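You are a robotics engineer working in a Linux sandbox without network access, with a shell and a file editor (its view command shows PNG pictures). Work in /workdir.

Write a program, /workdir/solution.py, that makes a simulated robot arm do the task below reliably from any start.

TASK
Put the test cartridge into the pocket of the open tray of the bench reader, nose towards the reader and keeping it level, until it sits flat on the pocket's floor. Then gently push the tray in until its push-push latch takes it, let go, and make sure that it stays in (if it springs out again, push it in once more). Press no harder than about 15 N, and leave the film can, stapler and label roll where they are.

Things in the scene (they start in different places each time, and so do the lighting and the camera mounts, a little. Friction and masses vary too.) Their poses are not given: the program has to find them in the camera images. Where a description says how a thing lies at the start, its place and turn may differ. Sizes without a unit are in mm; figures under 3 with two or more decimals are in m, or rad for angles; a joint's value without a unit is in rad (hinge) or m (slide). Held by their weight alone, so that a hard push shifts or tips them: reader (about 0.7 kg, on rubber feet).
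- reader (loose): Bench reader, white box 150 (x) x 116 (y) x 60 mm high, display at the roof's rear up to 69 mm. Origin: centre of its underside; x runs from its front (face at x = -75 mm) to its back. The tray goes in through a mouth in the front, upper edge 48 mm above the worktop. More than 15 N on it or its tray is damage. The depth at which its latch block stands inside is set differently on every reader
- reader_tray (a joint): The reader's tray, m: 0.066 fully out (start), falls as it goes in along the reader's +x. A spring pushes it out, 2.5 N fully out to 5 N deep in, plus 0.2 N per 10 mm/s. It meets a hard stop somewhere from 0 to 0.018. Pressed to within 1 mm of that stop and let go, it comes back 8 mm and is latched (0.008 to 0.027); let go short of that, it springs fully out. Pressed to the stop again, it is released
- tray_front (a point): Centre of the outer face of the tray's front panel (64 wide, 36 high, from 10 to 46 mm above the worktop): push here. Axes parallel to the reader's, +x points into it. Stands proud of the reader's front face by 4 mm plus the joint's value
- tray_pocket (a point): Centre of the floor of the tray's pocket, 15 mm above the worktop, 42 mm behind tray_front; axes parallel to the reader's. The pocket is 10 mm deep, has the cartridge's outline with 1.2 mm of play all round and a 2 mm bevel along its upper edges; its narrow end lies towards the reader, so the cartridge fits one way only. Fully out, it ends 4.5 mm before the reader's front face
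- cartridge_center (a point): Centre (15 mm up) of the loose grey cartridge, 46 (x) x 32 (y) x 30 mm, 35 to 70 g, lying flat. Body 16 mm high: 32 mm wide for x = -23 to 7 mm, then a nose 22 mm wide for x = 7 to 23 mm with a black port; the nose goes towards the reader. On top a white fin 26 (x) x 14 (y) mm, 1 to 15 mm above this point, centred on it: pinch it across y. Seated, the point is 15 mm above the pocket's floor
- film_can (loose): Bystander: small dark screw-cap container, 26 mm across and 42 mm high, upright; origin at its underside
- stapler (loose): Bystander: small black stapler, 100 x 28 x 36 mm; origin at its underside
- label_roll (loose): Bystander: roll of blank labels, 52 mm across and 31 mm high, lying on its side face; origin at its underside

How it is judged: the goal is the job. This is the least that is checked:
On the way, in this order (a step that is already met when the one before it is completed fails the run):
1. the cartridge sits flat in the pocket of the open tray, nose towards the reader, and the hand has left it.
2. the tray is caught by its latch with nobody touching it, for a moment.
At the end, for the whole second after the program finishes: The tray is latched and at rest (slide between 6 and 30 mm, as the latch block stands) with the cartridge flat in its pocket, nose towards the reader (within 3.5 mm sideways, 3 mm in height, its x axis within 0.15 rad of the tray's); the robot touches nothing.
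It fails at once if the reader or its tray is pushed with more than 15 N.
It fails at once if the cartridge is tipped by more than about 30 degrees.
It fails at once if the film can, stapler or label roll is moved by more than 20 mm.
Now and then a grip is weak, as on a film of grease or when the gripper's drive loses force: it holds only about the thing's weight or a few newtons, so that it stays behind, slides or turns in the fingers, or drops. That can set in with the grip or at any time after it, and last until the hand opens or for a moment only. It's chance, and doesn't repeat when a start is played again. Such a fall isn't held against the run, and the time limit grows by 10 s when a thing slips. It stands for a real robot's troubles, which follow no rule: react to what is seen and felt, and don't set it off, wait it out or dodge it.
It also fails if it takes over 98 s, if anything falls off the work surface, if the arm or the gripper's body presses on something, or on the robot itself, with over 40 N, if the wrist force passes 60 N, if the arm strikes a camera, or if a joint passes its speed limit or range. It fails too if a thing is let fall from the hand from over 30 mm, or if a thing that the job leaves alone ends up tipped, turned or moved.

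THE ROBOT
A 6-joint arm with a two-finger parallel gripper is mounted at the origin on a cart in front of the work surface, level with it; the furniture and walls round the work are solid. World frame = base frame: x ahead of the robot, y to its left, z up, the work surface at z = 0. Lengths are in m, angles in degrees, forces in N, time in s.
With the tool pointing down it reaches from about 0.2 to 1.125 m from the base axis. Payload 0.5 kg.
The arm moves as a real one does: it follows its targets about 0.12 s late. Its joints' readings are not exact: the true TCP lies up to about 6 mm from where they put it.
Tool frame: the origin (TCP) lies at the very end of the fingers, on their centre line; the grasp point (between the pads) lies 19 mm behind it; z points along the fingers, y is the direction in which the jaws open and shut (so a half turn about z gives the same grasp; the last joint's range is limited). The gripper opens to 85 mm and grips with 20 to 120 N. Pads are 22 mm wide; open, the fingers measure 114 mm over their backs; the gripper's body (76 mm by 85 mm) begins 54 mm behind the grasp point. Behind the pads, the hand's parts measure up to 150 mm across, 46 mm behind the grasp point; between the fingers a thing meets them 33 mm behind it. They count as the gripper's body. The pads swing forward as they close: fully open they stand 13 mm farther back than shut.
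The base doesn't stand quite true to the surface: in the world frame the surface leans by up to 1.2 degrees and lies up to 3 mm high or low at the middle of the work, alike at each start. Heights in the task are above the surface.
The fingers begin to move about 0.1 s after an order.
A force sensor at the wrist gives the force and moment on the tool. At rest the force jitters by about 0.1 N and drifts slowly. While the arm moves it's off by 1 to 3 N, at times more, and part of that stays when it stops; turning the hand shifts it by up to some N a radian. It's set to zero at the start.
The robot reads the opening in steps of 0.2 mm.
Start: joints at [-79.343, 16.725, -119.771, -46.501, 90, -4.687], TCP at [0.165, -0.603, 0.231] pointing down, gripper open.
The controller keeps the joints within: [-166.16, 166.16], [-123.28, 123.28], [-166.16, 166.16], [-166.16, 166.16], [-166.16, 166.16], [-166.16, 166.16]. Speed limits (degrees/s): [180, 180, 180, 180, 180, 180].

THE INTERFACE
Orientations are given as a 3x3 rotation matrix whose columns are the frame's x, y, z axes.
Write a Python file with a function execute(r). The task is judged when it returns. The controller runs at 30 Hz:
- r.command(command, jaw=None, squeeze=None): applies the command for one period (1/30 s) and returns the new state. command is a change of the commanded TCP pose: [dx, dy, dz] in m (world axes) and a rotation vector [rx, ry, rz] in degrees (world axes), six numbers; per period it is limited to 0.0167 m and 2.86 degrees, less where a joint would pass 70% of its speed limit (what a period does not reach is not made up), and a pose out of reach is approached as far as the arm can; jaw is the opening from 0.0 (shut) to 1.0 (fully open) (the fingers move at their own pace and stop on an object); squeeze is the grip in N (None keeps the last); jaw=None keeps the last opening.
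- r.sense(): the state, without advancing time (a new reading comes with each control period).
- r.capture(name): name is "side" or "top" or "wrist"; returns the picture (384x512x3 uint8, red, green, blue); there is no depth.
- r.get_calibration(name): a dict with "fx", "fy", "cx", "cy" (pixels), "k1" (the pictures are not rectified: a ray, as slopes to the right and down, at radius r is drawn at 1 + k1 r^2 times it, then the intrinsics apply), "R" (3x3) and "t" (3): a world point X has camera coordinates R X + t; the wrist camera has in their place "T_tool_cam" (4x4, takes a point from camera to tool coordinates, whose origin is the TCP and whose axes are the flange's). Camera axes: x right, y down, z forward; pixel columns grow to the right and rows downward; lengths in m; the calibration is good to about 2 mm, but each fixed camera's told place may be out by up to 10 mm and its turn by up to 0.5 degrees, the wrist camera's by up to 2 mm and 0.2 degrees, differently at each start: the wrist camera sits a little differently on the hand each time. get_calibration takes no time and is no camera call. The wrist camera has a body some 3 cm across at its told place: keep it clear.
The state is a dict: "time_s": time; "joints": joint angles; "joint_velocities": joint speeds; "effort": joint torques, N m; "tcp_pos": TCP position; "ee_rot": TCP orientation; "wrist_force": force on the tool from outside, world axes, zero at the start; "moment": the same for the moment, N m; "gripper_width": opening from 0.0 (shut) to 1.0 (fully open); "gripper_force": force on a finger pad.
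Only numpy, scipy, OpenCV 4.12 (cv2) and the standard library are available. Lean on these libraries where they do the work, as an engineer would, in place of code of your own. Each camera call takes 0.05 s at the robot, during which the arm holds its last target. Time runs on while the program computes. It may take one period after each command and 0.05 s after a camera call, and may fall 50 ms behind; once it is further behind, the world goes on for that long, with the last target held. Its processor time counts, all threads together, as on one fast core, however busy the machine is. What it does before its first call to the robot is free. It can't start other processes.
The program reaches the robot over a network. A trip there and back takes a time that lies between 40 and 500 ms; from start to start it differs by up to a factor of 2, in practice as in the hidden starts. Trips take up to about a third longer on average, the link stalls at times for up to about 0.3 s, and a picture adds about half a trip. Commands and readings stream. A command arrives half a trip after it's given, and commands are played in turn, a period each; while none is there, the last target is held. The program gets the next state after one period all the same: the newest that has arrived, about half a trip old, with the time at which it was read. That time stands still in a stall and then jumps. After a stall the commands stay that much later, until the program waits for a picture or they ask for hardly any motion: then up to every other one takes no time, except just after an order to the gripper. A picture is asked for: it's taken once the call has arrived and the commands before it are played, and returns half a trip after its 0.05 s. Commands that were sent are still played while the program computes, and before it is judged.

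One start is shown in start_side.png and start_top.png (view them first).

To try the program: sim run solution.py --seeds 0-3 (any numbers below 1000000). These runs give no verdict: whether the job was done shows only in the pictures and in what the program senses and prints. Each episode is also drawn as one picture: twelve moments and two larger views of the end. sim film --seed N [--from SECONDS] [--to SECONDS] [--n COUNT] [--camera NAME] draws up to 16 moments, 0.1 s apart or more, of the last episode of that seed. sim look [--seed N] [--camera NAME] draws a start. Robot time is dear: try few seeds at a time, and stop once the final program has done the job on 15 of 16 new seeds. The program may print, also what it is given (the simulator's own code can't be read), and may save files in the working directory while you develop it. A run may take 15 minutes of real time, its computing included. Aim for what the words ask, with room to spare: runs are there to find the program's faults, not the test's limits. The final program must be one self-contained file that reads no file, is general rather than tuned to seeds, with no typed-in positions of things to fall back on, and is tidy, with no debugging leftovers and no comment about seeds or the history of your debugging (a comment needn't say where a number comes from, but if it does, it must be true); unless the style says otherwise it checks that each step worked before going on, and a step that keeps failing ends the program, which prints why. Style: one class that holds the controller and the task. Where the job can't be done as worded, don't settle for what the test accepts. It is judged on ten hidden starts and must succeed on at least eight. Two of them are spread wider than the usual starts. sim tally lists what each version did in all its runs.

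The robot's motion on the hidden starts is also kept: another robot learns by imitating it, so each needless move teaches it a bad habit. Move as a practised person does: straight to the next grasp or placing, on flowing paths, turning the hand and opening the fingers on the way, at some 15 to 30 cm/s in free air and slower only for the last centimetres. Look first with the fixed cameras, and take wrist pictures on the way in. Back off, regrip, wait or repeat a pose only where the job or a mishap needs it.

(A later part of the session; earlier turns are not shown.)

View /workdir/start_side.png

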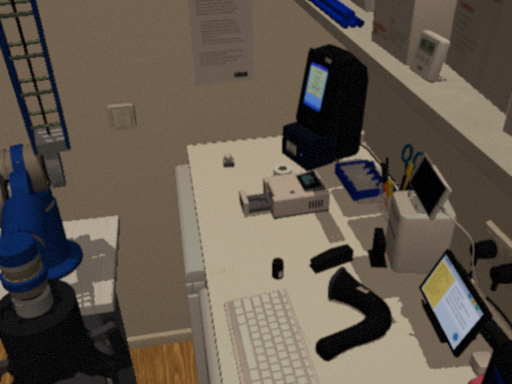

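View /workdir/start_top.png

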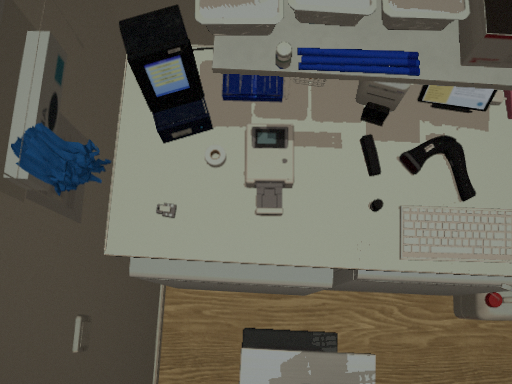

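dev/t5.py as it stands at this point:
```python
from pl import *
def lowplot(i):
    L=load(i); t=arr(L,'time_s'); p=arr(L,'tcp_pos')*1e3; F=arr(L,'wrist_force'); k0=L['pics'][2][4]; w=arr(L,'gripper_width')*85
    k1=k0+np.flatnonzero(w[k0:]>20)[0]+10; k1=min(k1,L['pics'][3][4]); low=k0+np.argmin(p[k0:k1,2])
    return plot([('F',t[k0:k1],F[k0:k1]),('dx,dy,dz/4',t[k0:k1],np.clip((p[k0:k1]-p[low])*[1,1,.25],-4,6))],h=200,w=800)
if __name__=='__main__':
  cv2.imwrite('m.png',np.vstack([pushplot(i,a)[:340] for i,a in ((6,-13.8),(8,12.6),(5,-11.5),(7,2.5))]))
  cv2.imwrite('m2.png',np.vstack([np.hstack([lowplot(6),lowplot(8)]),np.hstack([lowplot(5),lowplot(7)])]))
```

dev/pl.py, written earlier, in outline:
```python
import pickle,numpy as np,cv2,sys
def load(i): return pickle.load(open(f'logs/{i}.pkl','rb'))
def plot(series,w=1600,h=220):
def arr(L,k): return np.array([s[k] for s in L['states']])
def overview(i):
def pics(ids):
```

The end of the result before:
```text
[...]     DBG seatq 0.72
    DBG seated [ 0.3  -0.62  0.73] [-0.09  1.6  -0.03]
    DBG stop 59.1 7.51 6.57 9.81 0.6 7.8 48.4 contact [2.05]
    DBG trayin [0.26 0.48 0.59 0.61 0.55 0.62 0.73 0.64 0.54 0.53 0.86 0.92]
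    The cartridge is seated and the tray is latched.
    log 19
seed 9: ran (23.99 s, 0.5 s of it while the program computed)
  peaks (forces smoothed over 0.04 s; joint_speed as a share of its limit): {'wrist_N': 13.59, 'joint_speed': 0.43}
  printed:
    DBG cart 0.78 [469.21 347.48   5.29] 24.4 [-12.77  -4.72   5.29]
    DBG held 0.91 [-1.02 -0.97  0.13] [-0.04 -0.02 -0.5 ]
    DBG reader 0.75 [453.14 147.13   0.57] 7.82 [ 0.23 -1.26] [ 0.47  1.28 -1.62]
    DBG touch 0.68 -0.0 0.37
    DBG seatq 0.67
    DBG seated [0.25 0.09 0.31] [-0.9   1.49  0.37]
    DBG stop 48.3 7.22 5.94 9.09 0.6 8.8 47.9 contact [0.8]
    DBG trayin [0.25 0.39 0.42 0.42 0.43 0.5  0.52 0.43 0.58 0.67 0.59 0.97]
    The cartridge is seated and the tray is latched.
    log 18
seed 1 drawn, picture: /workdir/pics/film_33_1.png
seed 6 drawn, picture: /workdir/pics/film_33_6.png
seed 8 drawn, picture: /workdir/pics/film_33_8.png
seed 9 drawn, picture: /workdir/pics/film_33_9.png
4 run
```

```bash
cd /workdir/dev; python3 -c "
from t5 import *
cv2.imwrite('m.png',np.vstack([pushplot(i,a)[:340] for i,a in ((21,7.9),(20,-3.6),(19,12.9),(18,7.8))]+[np.hstack([lowplot(21),lowplot(20)]),np.hstack([lowplot(19),lowplot(18)])]))
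cv2.imwrite('m2.png',pics([21,20,19,18]))
L=load(19); t=arr(L,'time_s');F=arr(L,'wrist_force'); k=np.linalg.norm(F,axis=1).argmax(); np.set_printoptions(suppress=True,precision=2)
for j in range(k-24,k+8): print(t[j],F[j],2*L['states'][j]['gripper_force'],L['states'][j]['tcp_pos']*1e3,L['states'][j]['joint_velocities'][1:4])
"
```

View /workdir/dev/m.png

View /workdir/dev/m2.png

```text
25.8667 [-5.09  0.14  8.49] 6.495717731304467 [529.6  110.86  25.32] [ 0.14  0.09 -0.13]
25.8917 [-5.25 -0.18  8.73] 6.805918165482581 [529.63 110.88  25.31] [ 0.05 -0.01 -0.05]
25.925 [-5.31 -0.23  9.05] 6.976126930676401 [529.63 110.88  25.3 ] [ 0.06  0.   -0.33]
25.95 [-5.52 -0.23  9.28] 7.093797256238759 [529.64 110.88  25.3 ] [ 0.07  0.02 -0.11]
25.9833 [-5.76 -0.3   9.25] 7.264222106896341 [529.64 110.88  25.29] [ 0.04 -0.04 -0.23]
26.0333 [-5.96 -0.42  9.64] 7.5075430842116475 [529.66 110.89  25.28] [ 0.06 -0.02 -0.06]
26.075 [-6.   -0.47  9.8 ] 7.709963195957243 [529.66 110.89  25.27] [ 0.05 -0.04 -0.14]
26.1 [-6.15 -0.47  9.81] 7.833920968696475 [529.67 110.88  25.27] [ 0.04  0.   -0.05]
26.1333 [-6.42 -0.52  9.9 ] 7.990921474993229 [529.67 110.89  25.26] [ 0.04  0.02 -0.17]
26.1583 [-6.39 -0.6  10.03] 8.09131542686373 [529.68 110.89  25.26] [ 0.04  0.   -0.04]
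26.1917 [-6.58 -0.54 10.11] 8.198028062470257 [529.69 110.89  25.26] [ 0.05  0.01 -0.16]
26.225 [-6.63 -0.55 10.29] 8.318446353077888 [529.69 110.89  25.26] [ 0.07  0.02 -0.06]
26.2583 [-6.69 -0.53 10.38] 8.467346476390958 [529.7  110.89  25.25] [ 0.01 -0.03 -0.18]
26.3 [-6.96 -0.64 10.69] 8.726986963301897 [529.71 110.89  25.24] [ 0.02 -0.01 -0.34]
26.3333 [-7.09 -0.65 10.96] 8.942033993080258 [529.71 110.89  25.23] [ 0.07 -0.02 -0.14]
26.3667 [-7.33 -0.64 11.12] 9.13255493156612 [529.73 110.89  25.22] [ 0.   -0.05 -0.09]
26.4 [-7.36 -0.67 11.21] 9.26781783811748 [529.73 110.89  25.22] [ 0.09  0.02 -0.05]
26.4333 [-7.5  -0.82 11.19] 9.322156165726483 [529.73 110.89  25.22] [-0.03  0.04 -0.13]
26.4667 [-7.53 -0.66 11.18] 9.331899527460337 [529.74 110.89  25.22] [ 0.02  0.01 -0.01]
26.5 [-7.55 -0.68 11.22] 9.330533486790955 [529.74 110.89  25.22] [-0.01 -0.02  0.  ]
26.5333 [-7.64 -0.81 11.2 ] 9.331218986772 [529.74 110.89  25.22] [-0.03  0.01  0.03]
26.575 [-7.5  -0.76 11.27] 9.330879100598395 [529.74 110.89  25.22] [-0.02  0.03 -0.01]
26.6 [-7.52 -0.7  11.27] 9.33114564511925 [529.74 110.89  25.22] [0.02 0.01 0.04]
26.625 [-7.56 -0.68 11.27] 9.329954590648413 [529.74 110.89  25.22] [-0.01 -0.05 -0.05]
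26.6667 [-7.46 -0.76 11.34] 9.333351301029325 [529.74 110.89  25.22] [-0.   -0.01 -0.08]
26.7 [-4.71 -0.24  7.97] 5.964948493055999 [529.6  110.88  25.16] [ 0.38 -0.77  0.04]
26.7333 [-3.89 -0.61  6.05] 4.8160118772648275 [528.93 110.78  24.9 ] [-0.24 -2.93 -1.52]
26.7667 [-3.17 -1.14  6.52] 4.660198143683374 [528.04 110.66  24.71] [ 0.14 -4.67 -6.22]
26.7667 [-3.17 -1.14  6.52] 4.660198143683374 [528.04 110.66  24.71] [ 0.14 -4.67 -6.22]
26.8 [-3.51 -1.79  5.77] 4.629801870323718 [527.01 110.51  24.56] [-0.02 -5.82 -9.75]
26.8 [-3.51 -1.79  5.77] 4.629801870323718 [527.01 110.51  24.56] [-0.02 -5.82 -9.75]
26.8 [-3.51 -1.79  5.77] 4.629801870323718 [527.01 110.51  24.56] [-0.02 -5.82 -9.75]
```

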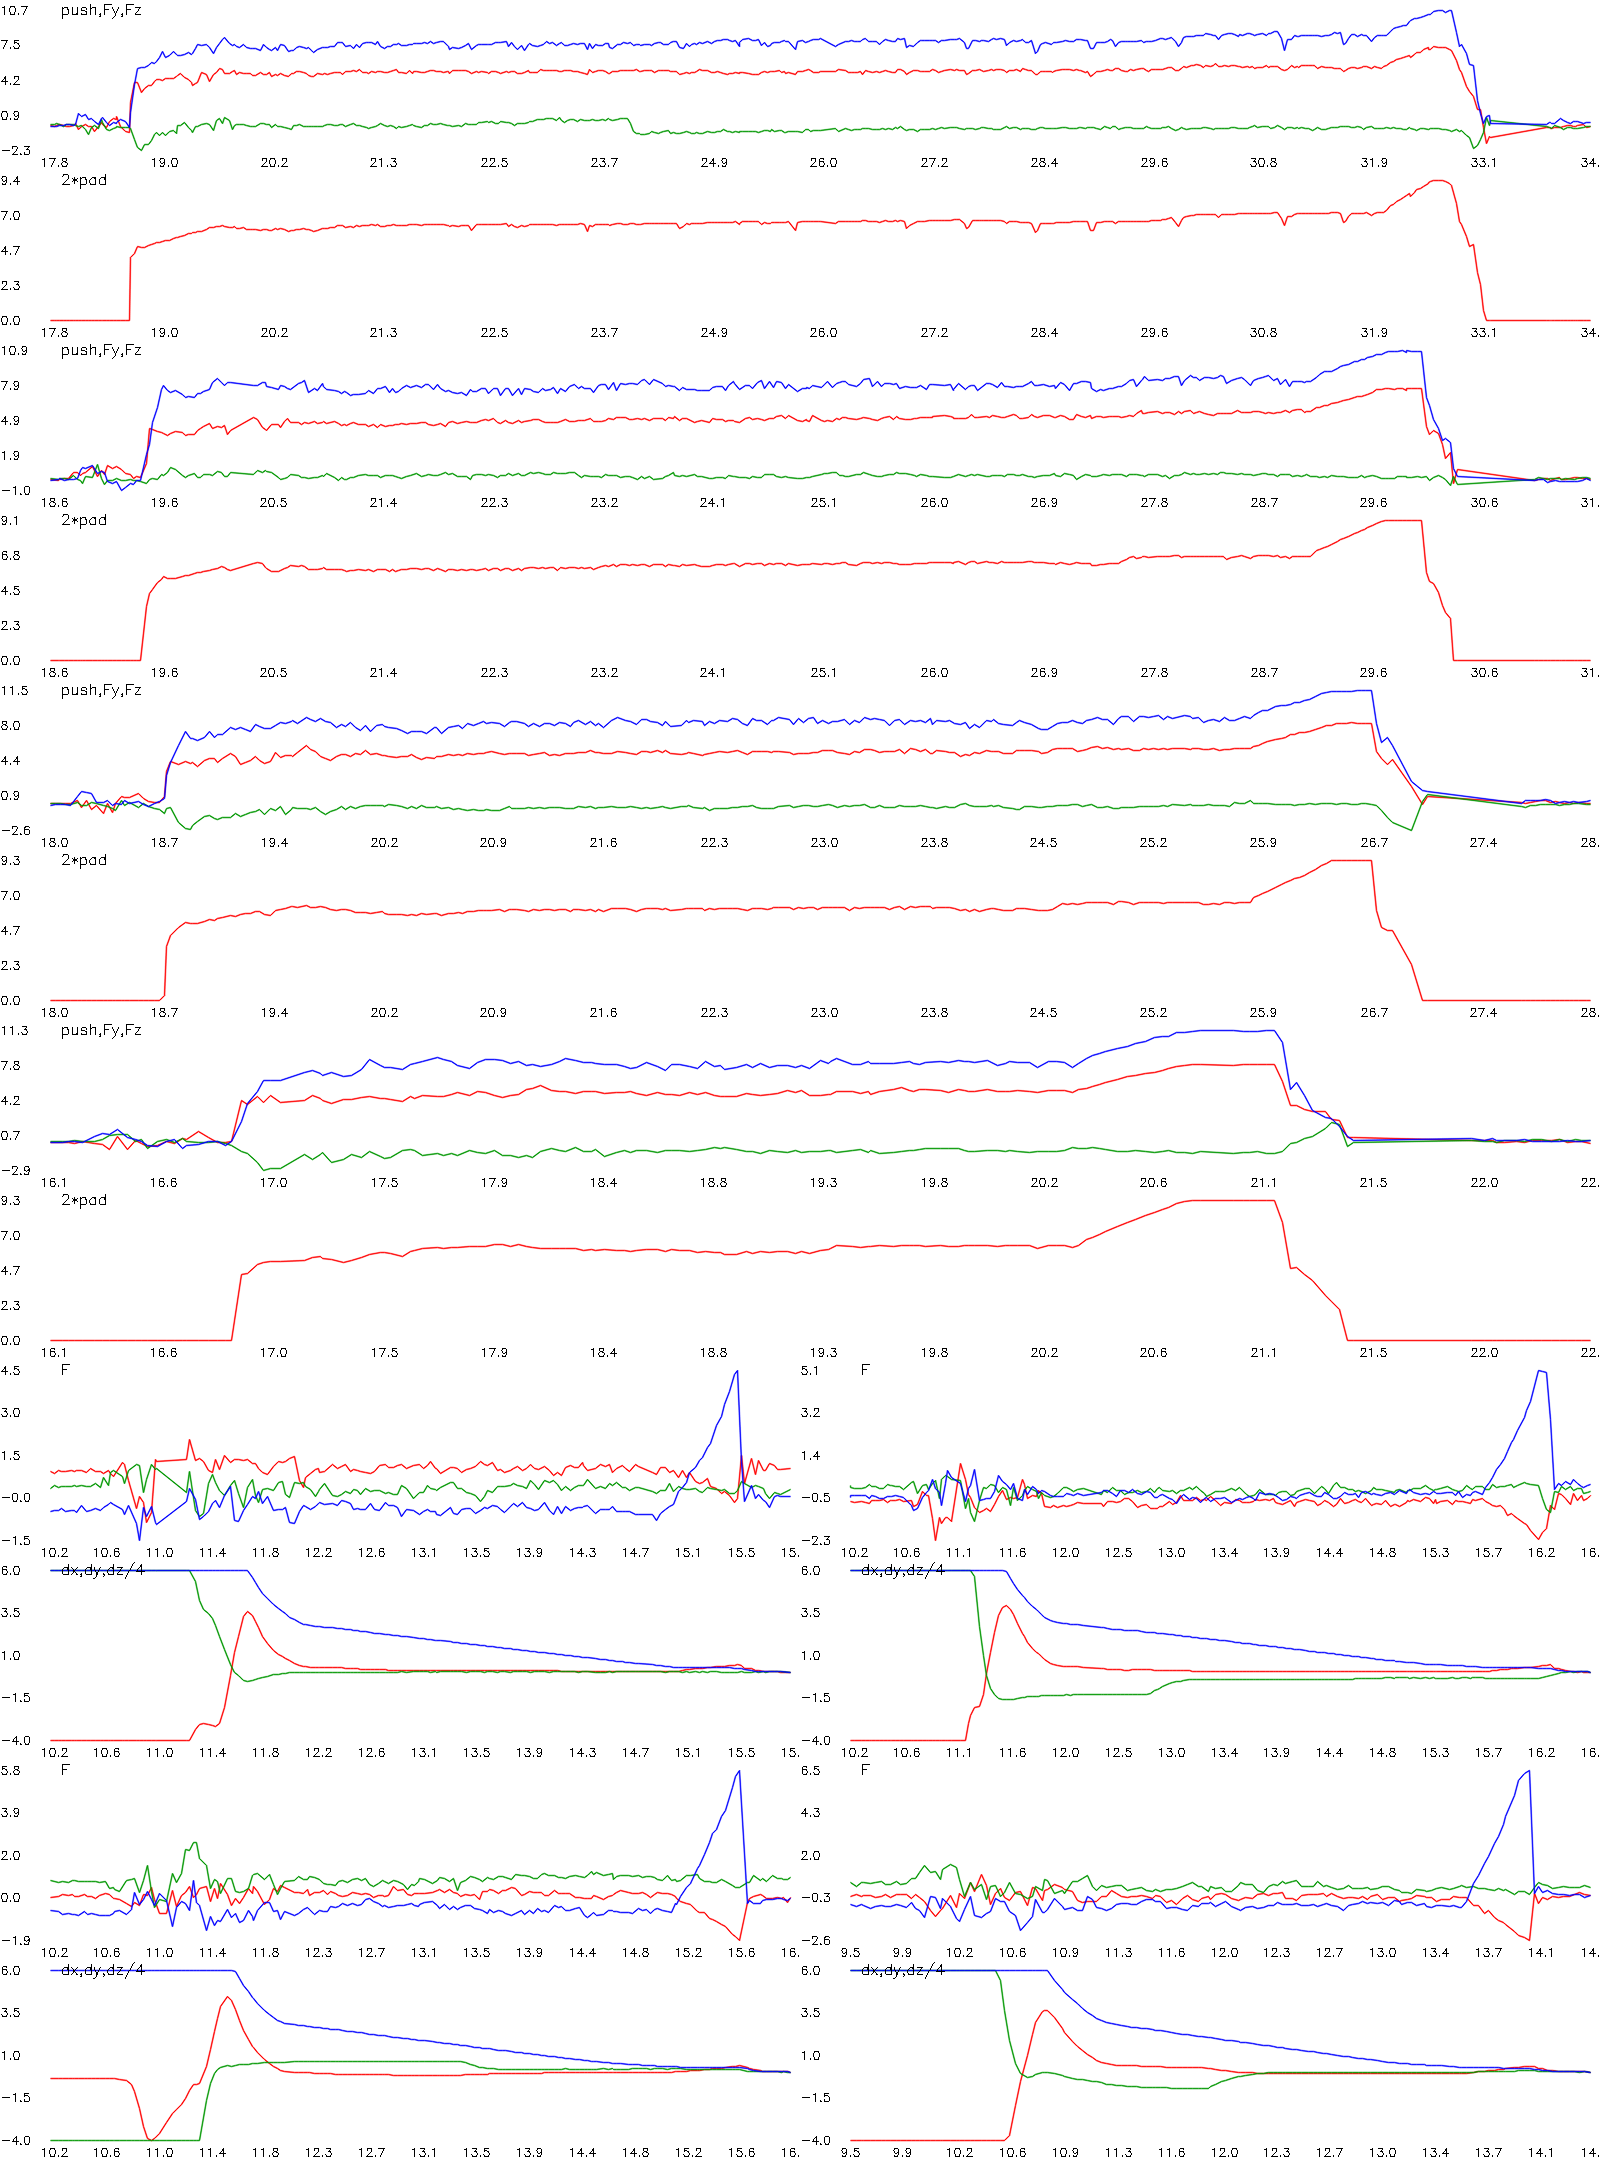

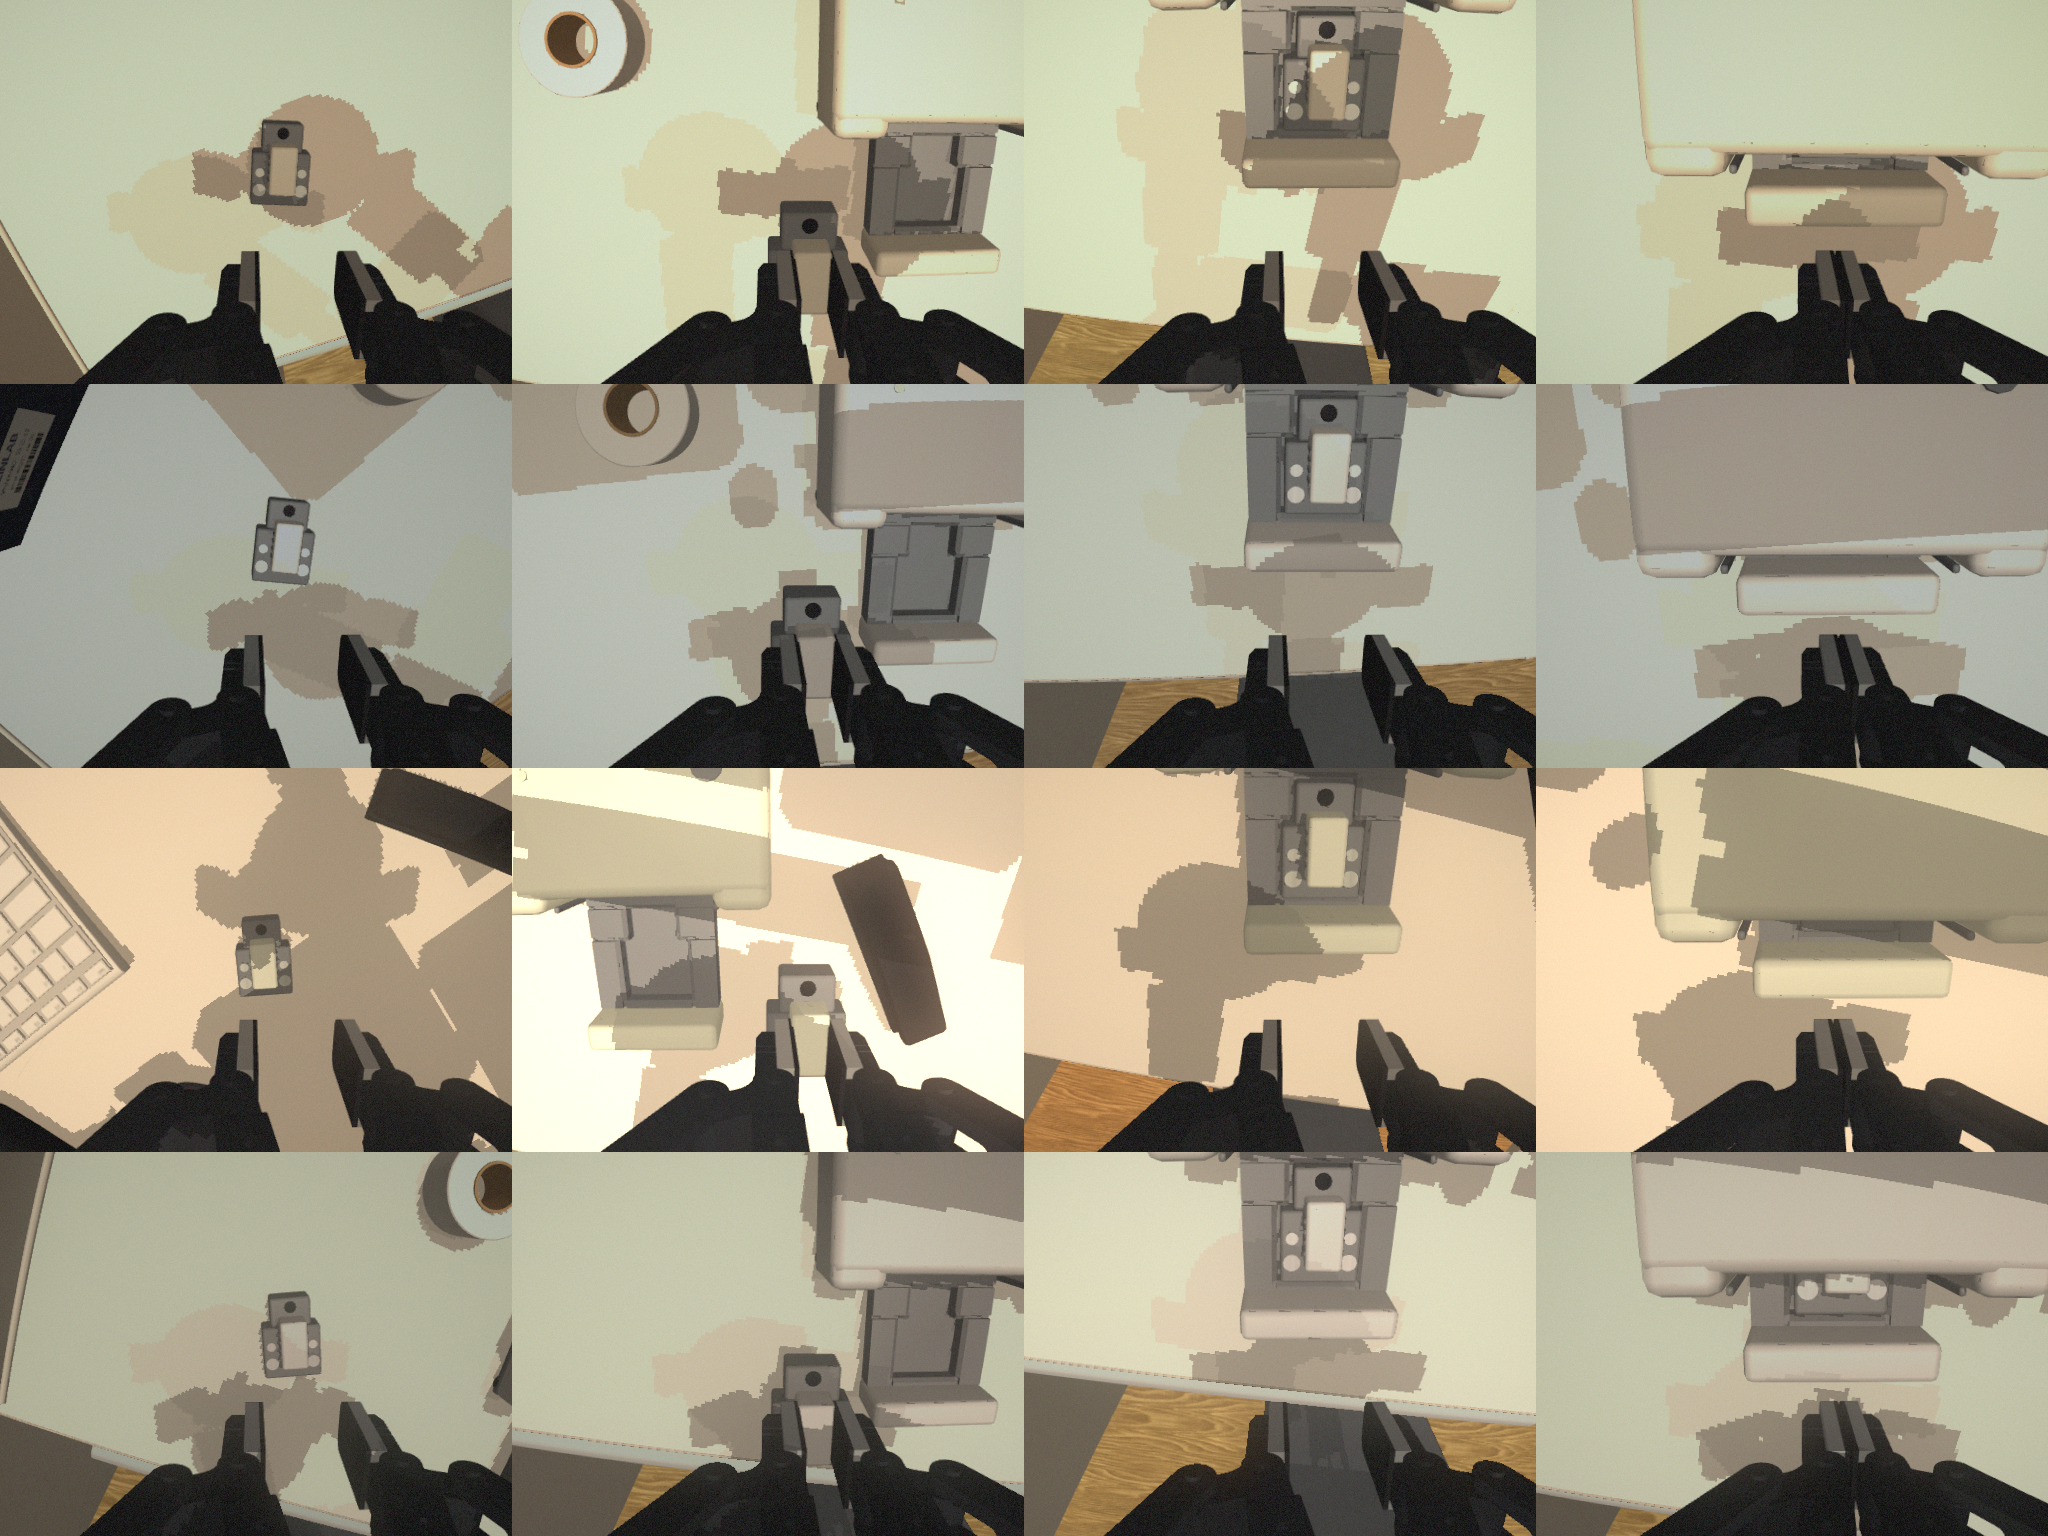

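```bash
cd /workdir/dev; cat > t8.py <<'E'
from pl import *
import sys
out=[]
for i in map(int,sys.argv[1:]):
    L=load(i); w=arr(L,'gripper_width')*85; k=np.flatnonzero(w>20)[-1]; g=2*arr(L,'gripper_force')[k:]; R=arr(L,'ee_rot')[k:]; p=arr(L,'tcp_pos')[k:]*1e3+11*R[:,:,0]
    d=R[0,:,0]*[1,1,0]; d/=np.linalg.norm(d); c=np.flatnonzero(g>.5)[0]; x=p@d+(p[c,2]+7-p[:,2])*np.tan(-np.arcsin(R[:,2,0])); x-=x[c]; e=x.argmax(); s=np.flatnonzero(x>38)[0]
    st=np.array([g[j]-np.median([b for a,b in zip(x[:j+1],g) if x[j]-1.8<a<x[j]-.5] or [g[j]]) for j in range(s,e)])
    out.append(plot([(str(i),x[s:e],np.minimum(g[s:e],7.5)),('step',x[s:e],np.clip(st,-.4,.8))],w=800,h=160))
out+=[out[0]*0]*(len(out)%2)
cv2.imwrite('m.png',np.vstack([np.hstack(out[i:i+2]) for i in range(0,len(out),2)]))
E
python3 t8.py 21 20 19 18
```

View /workdir/dev/m.png

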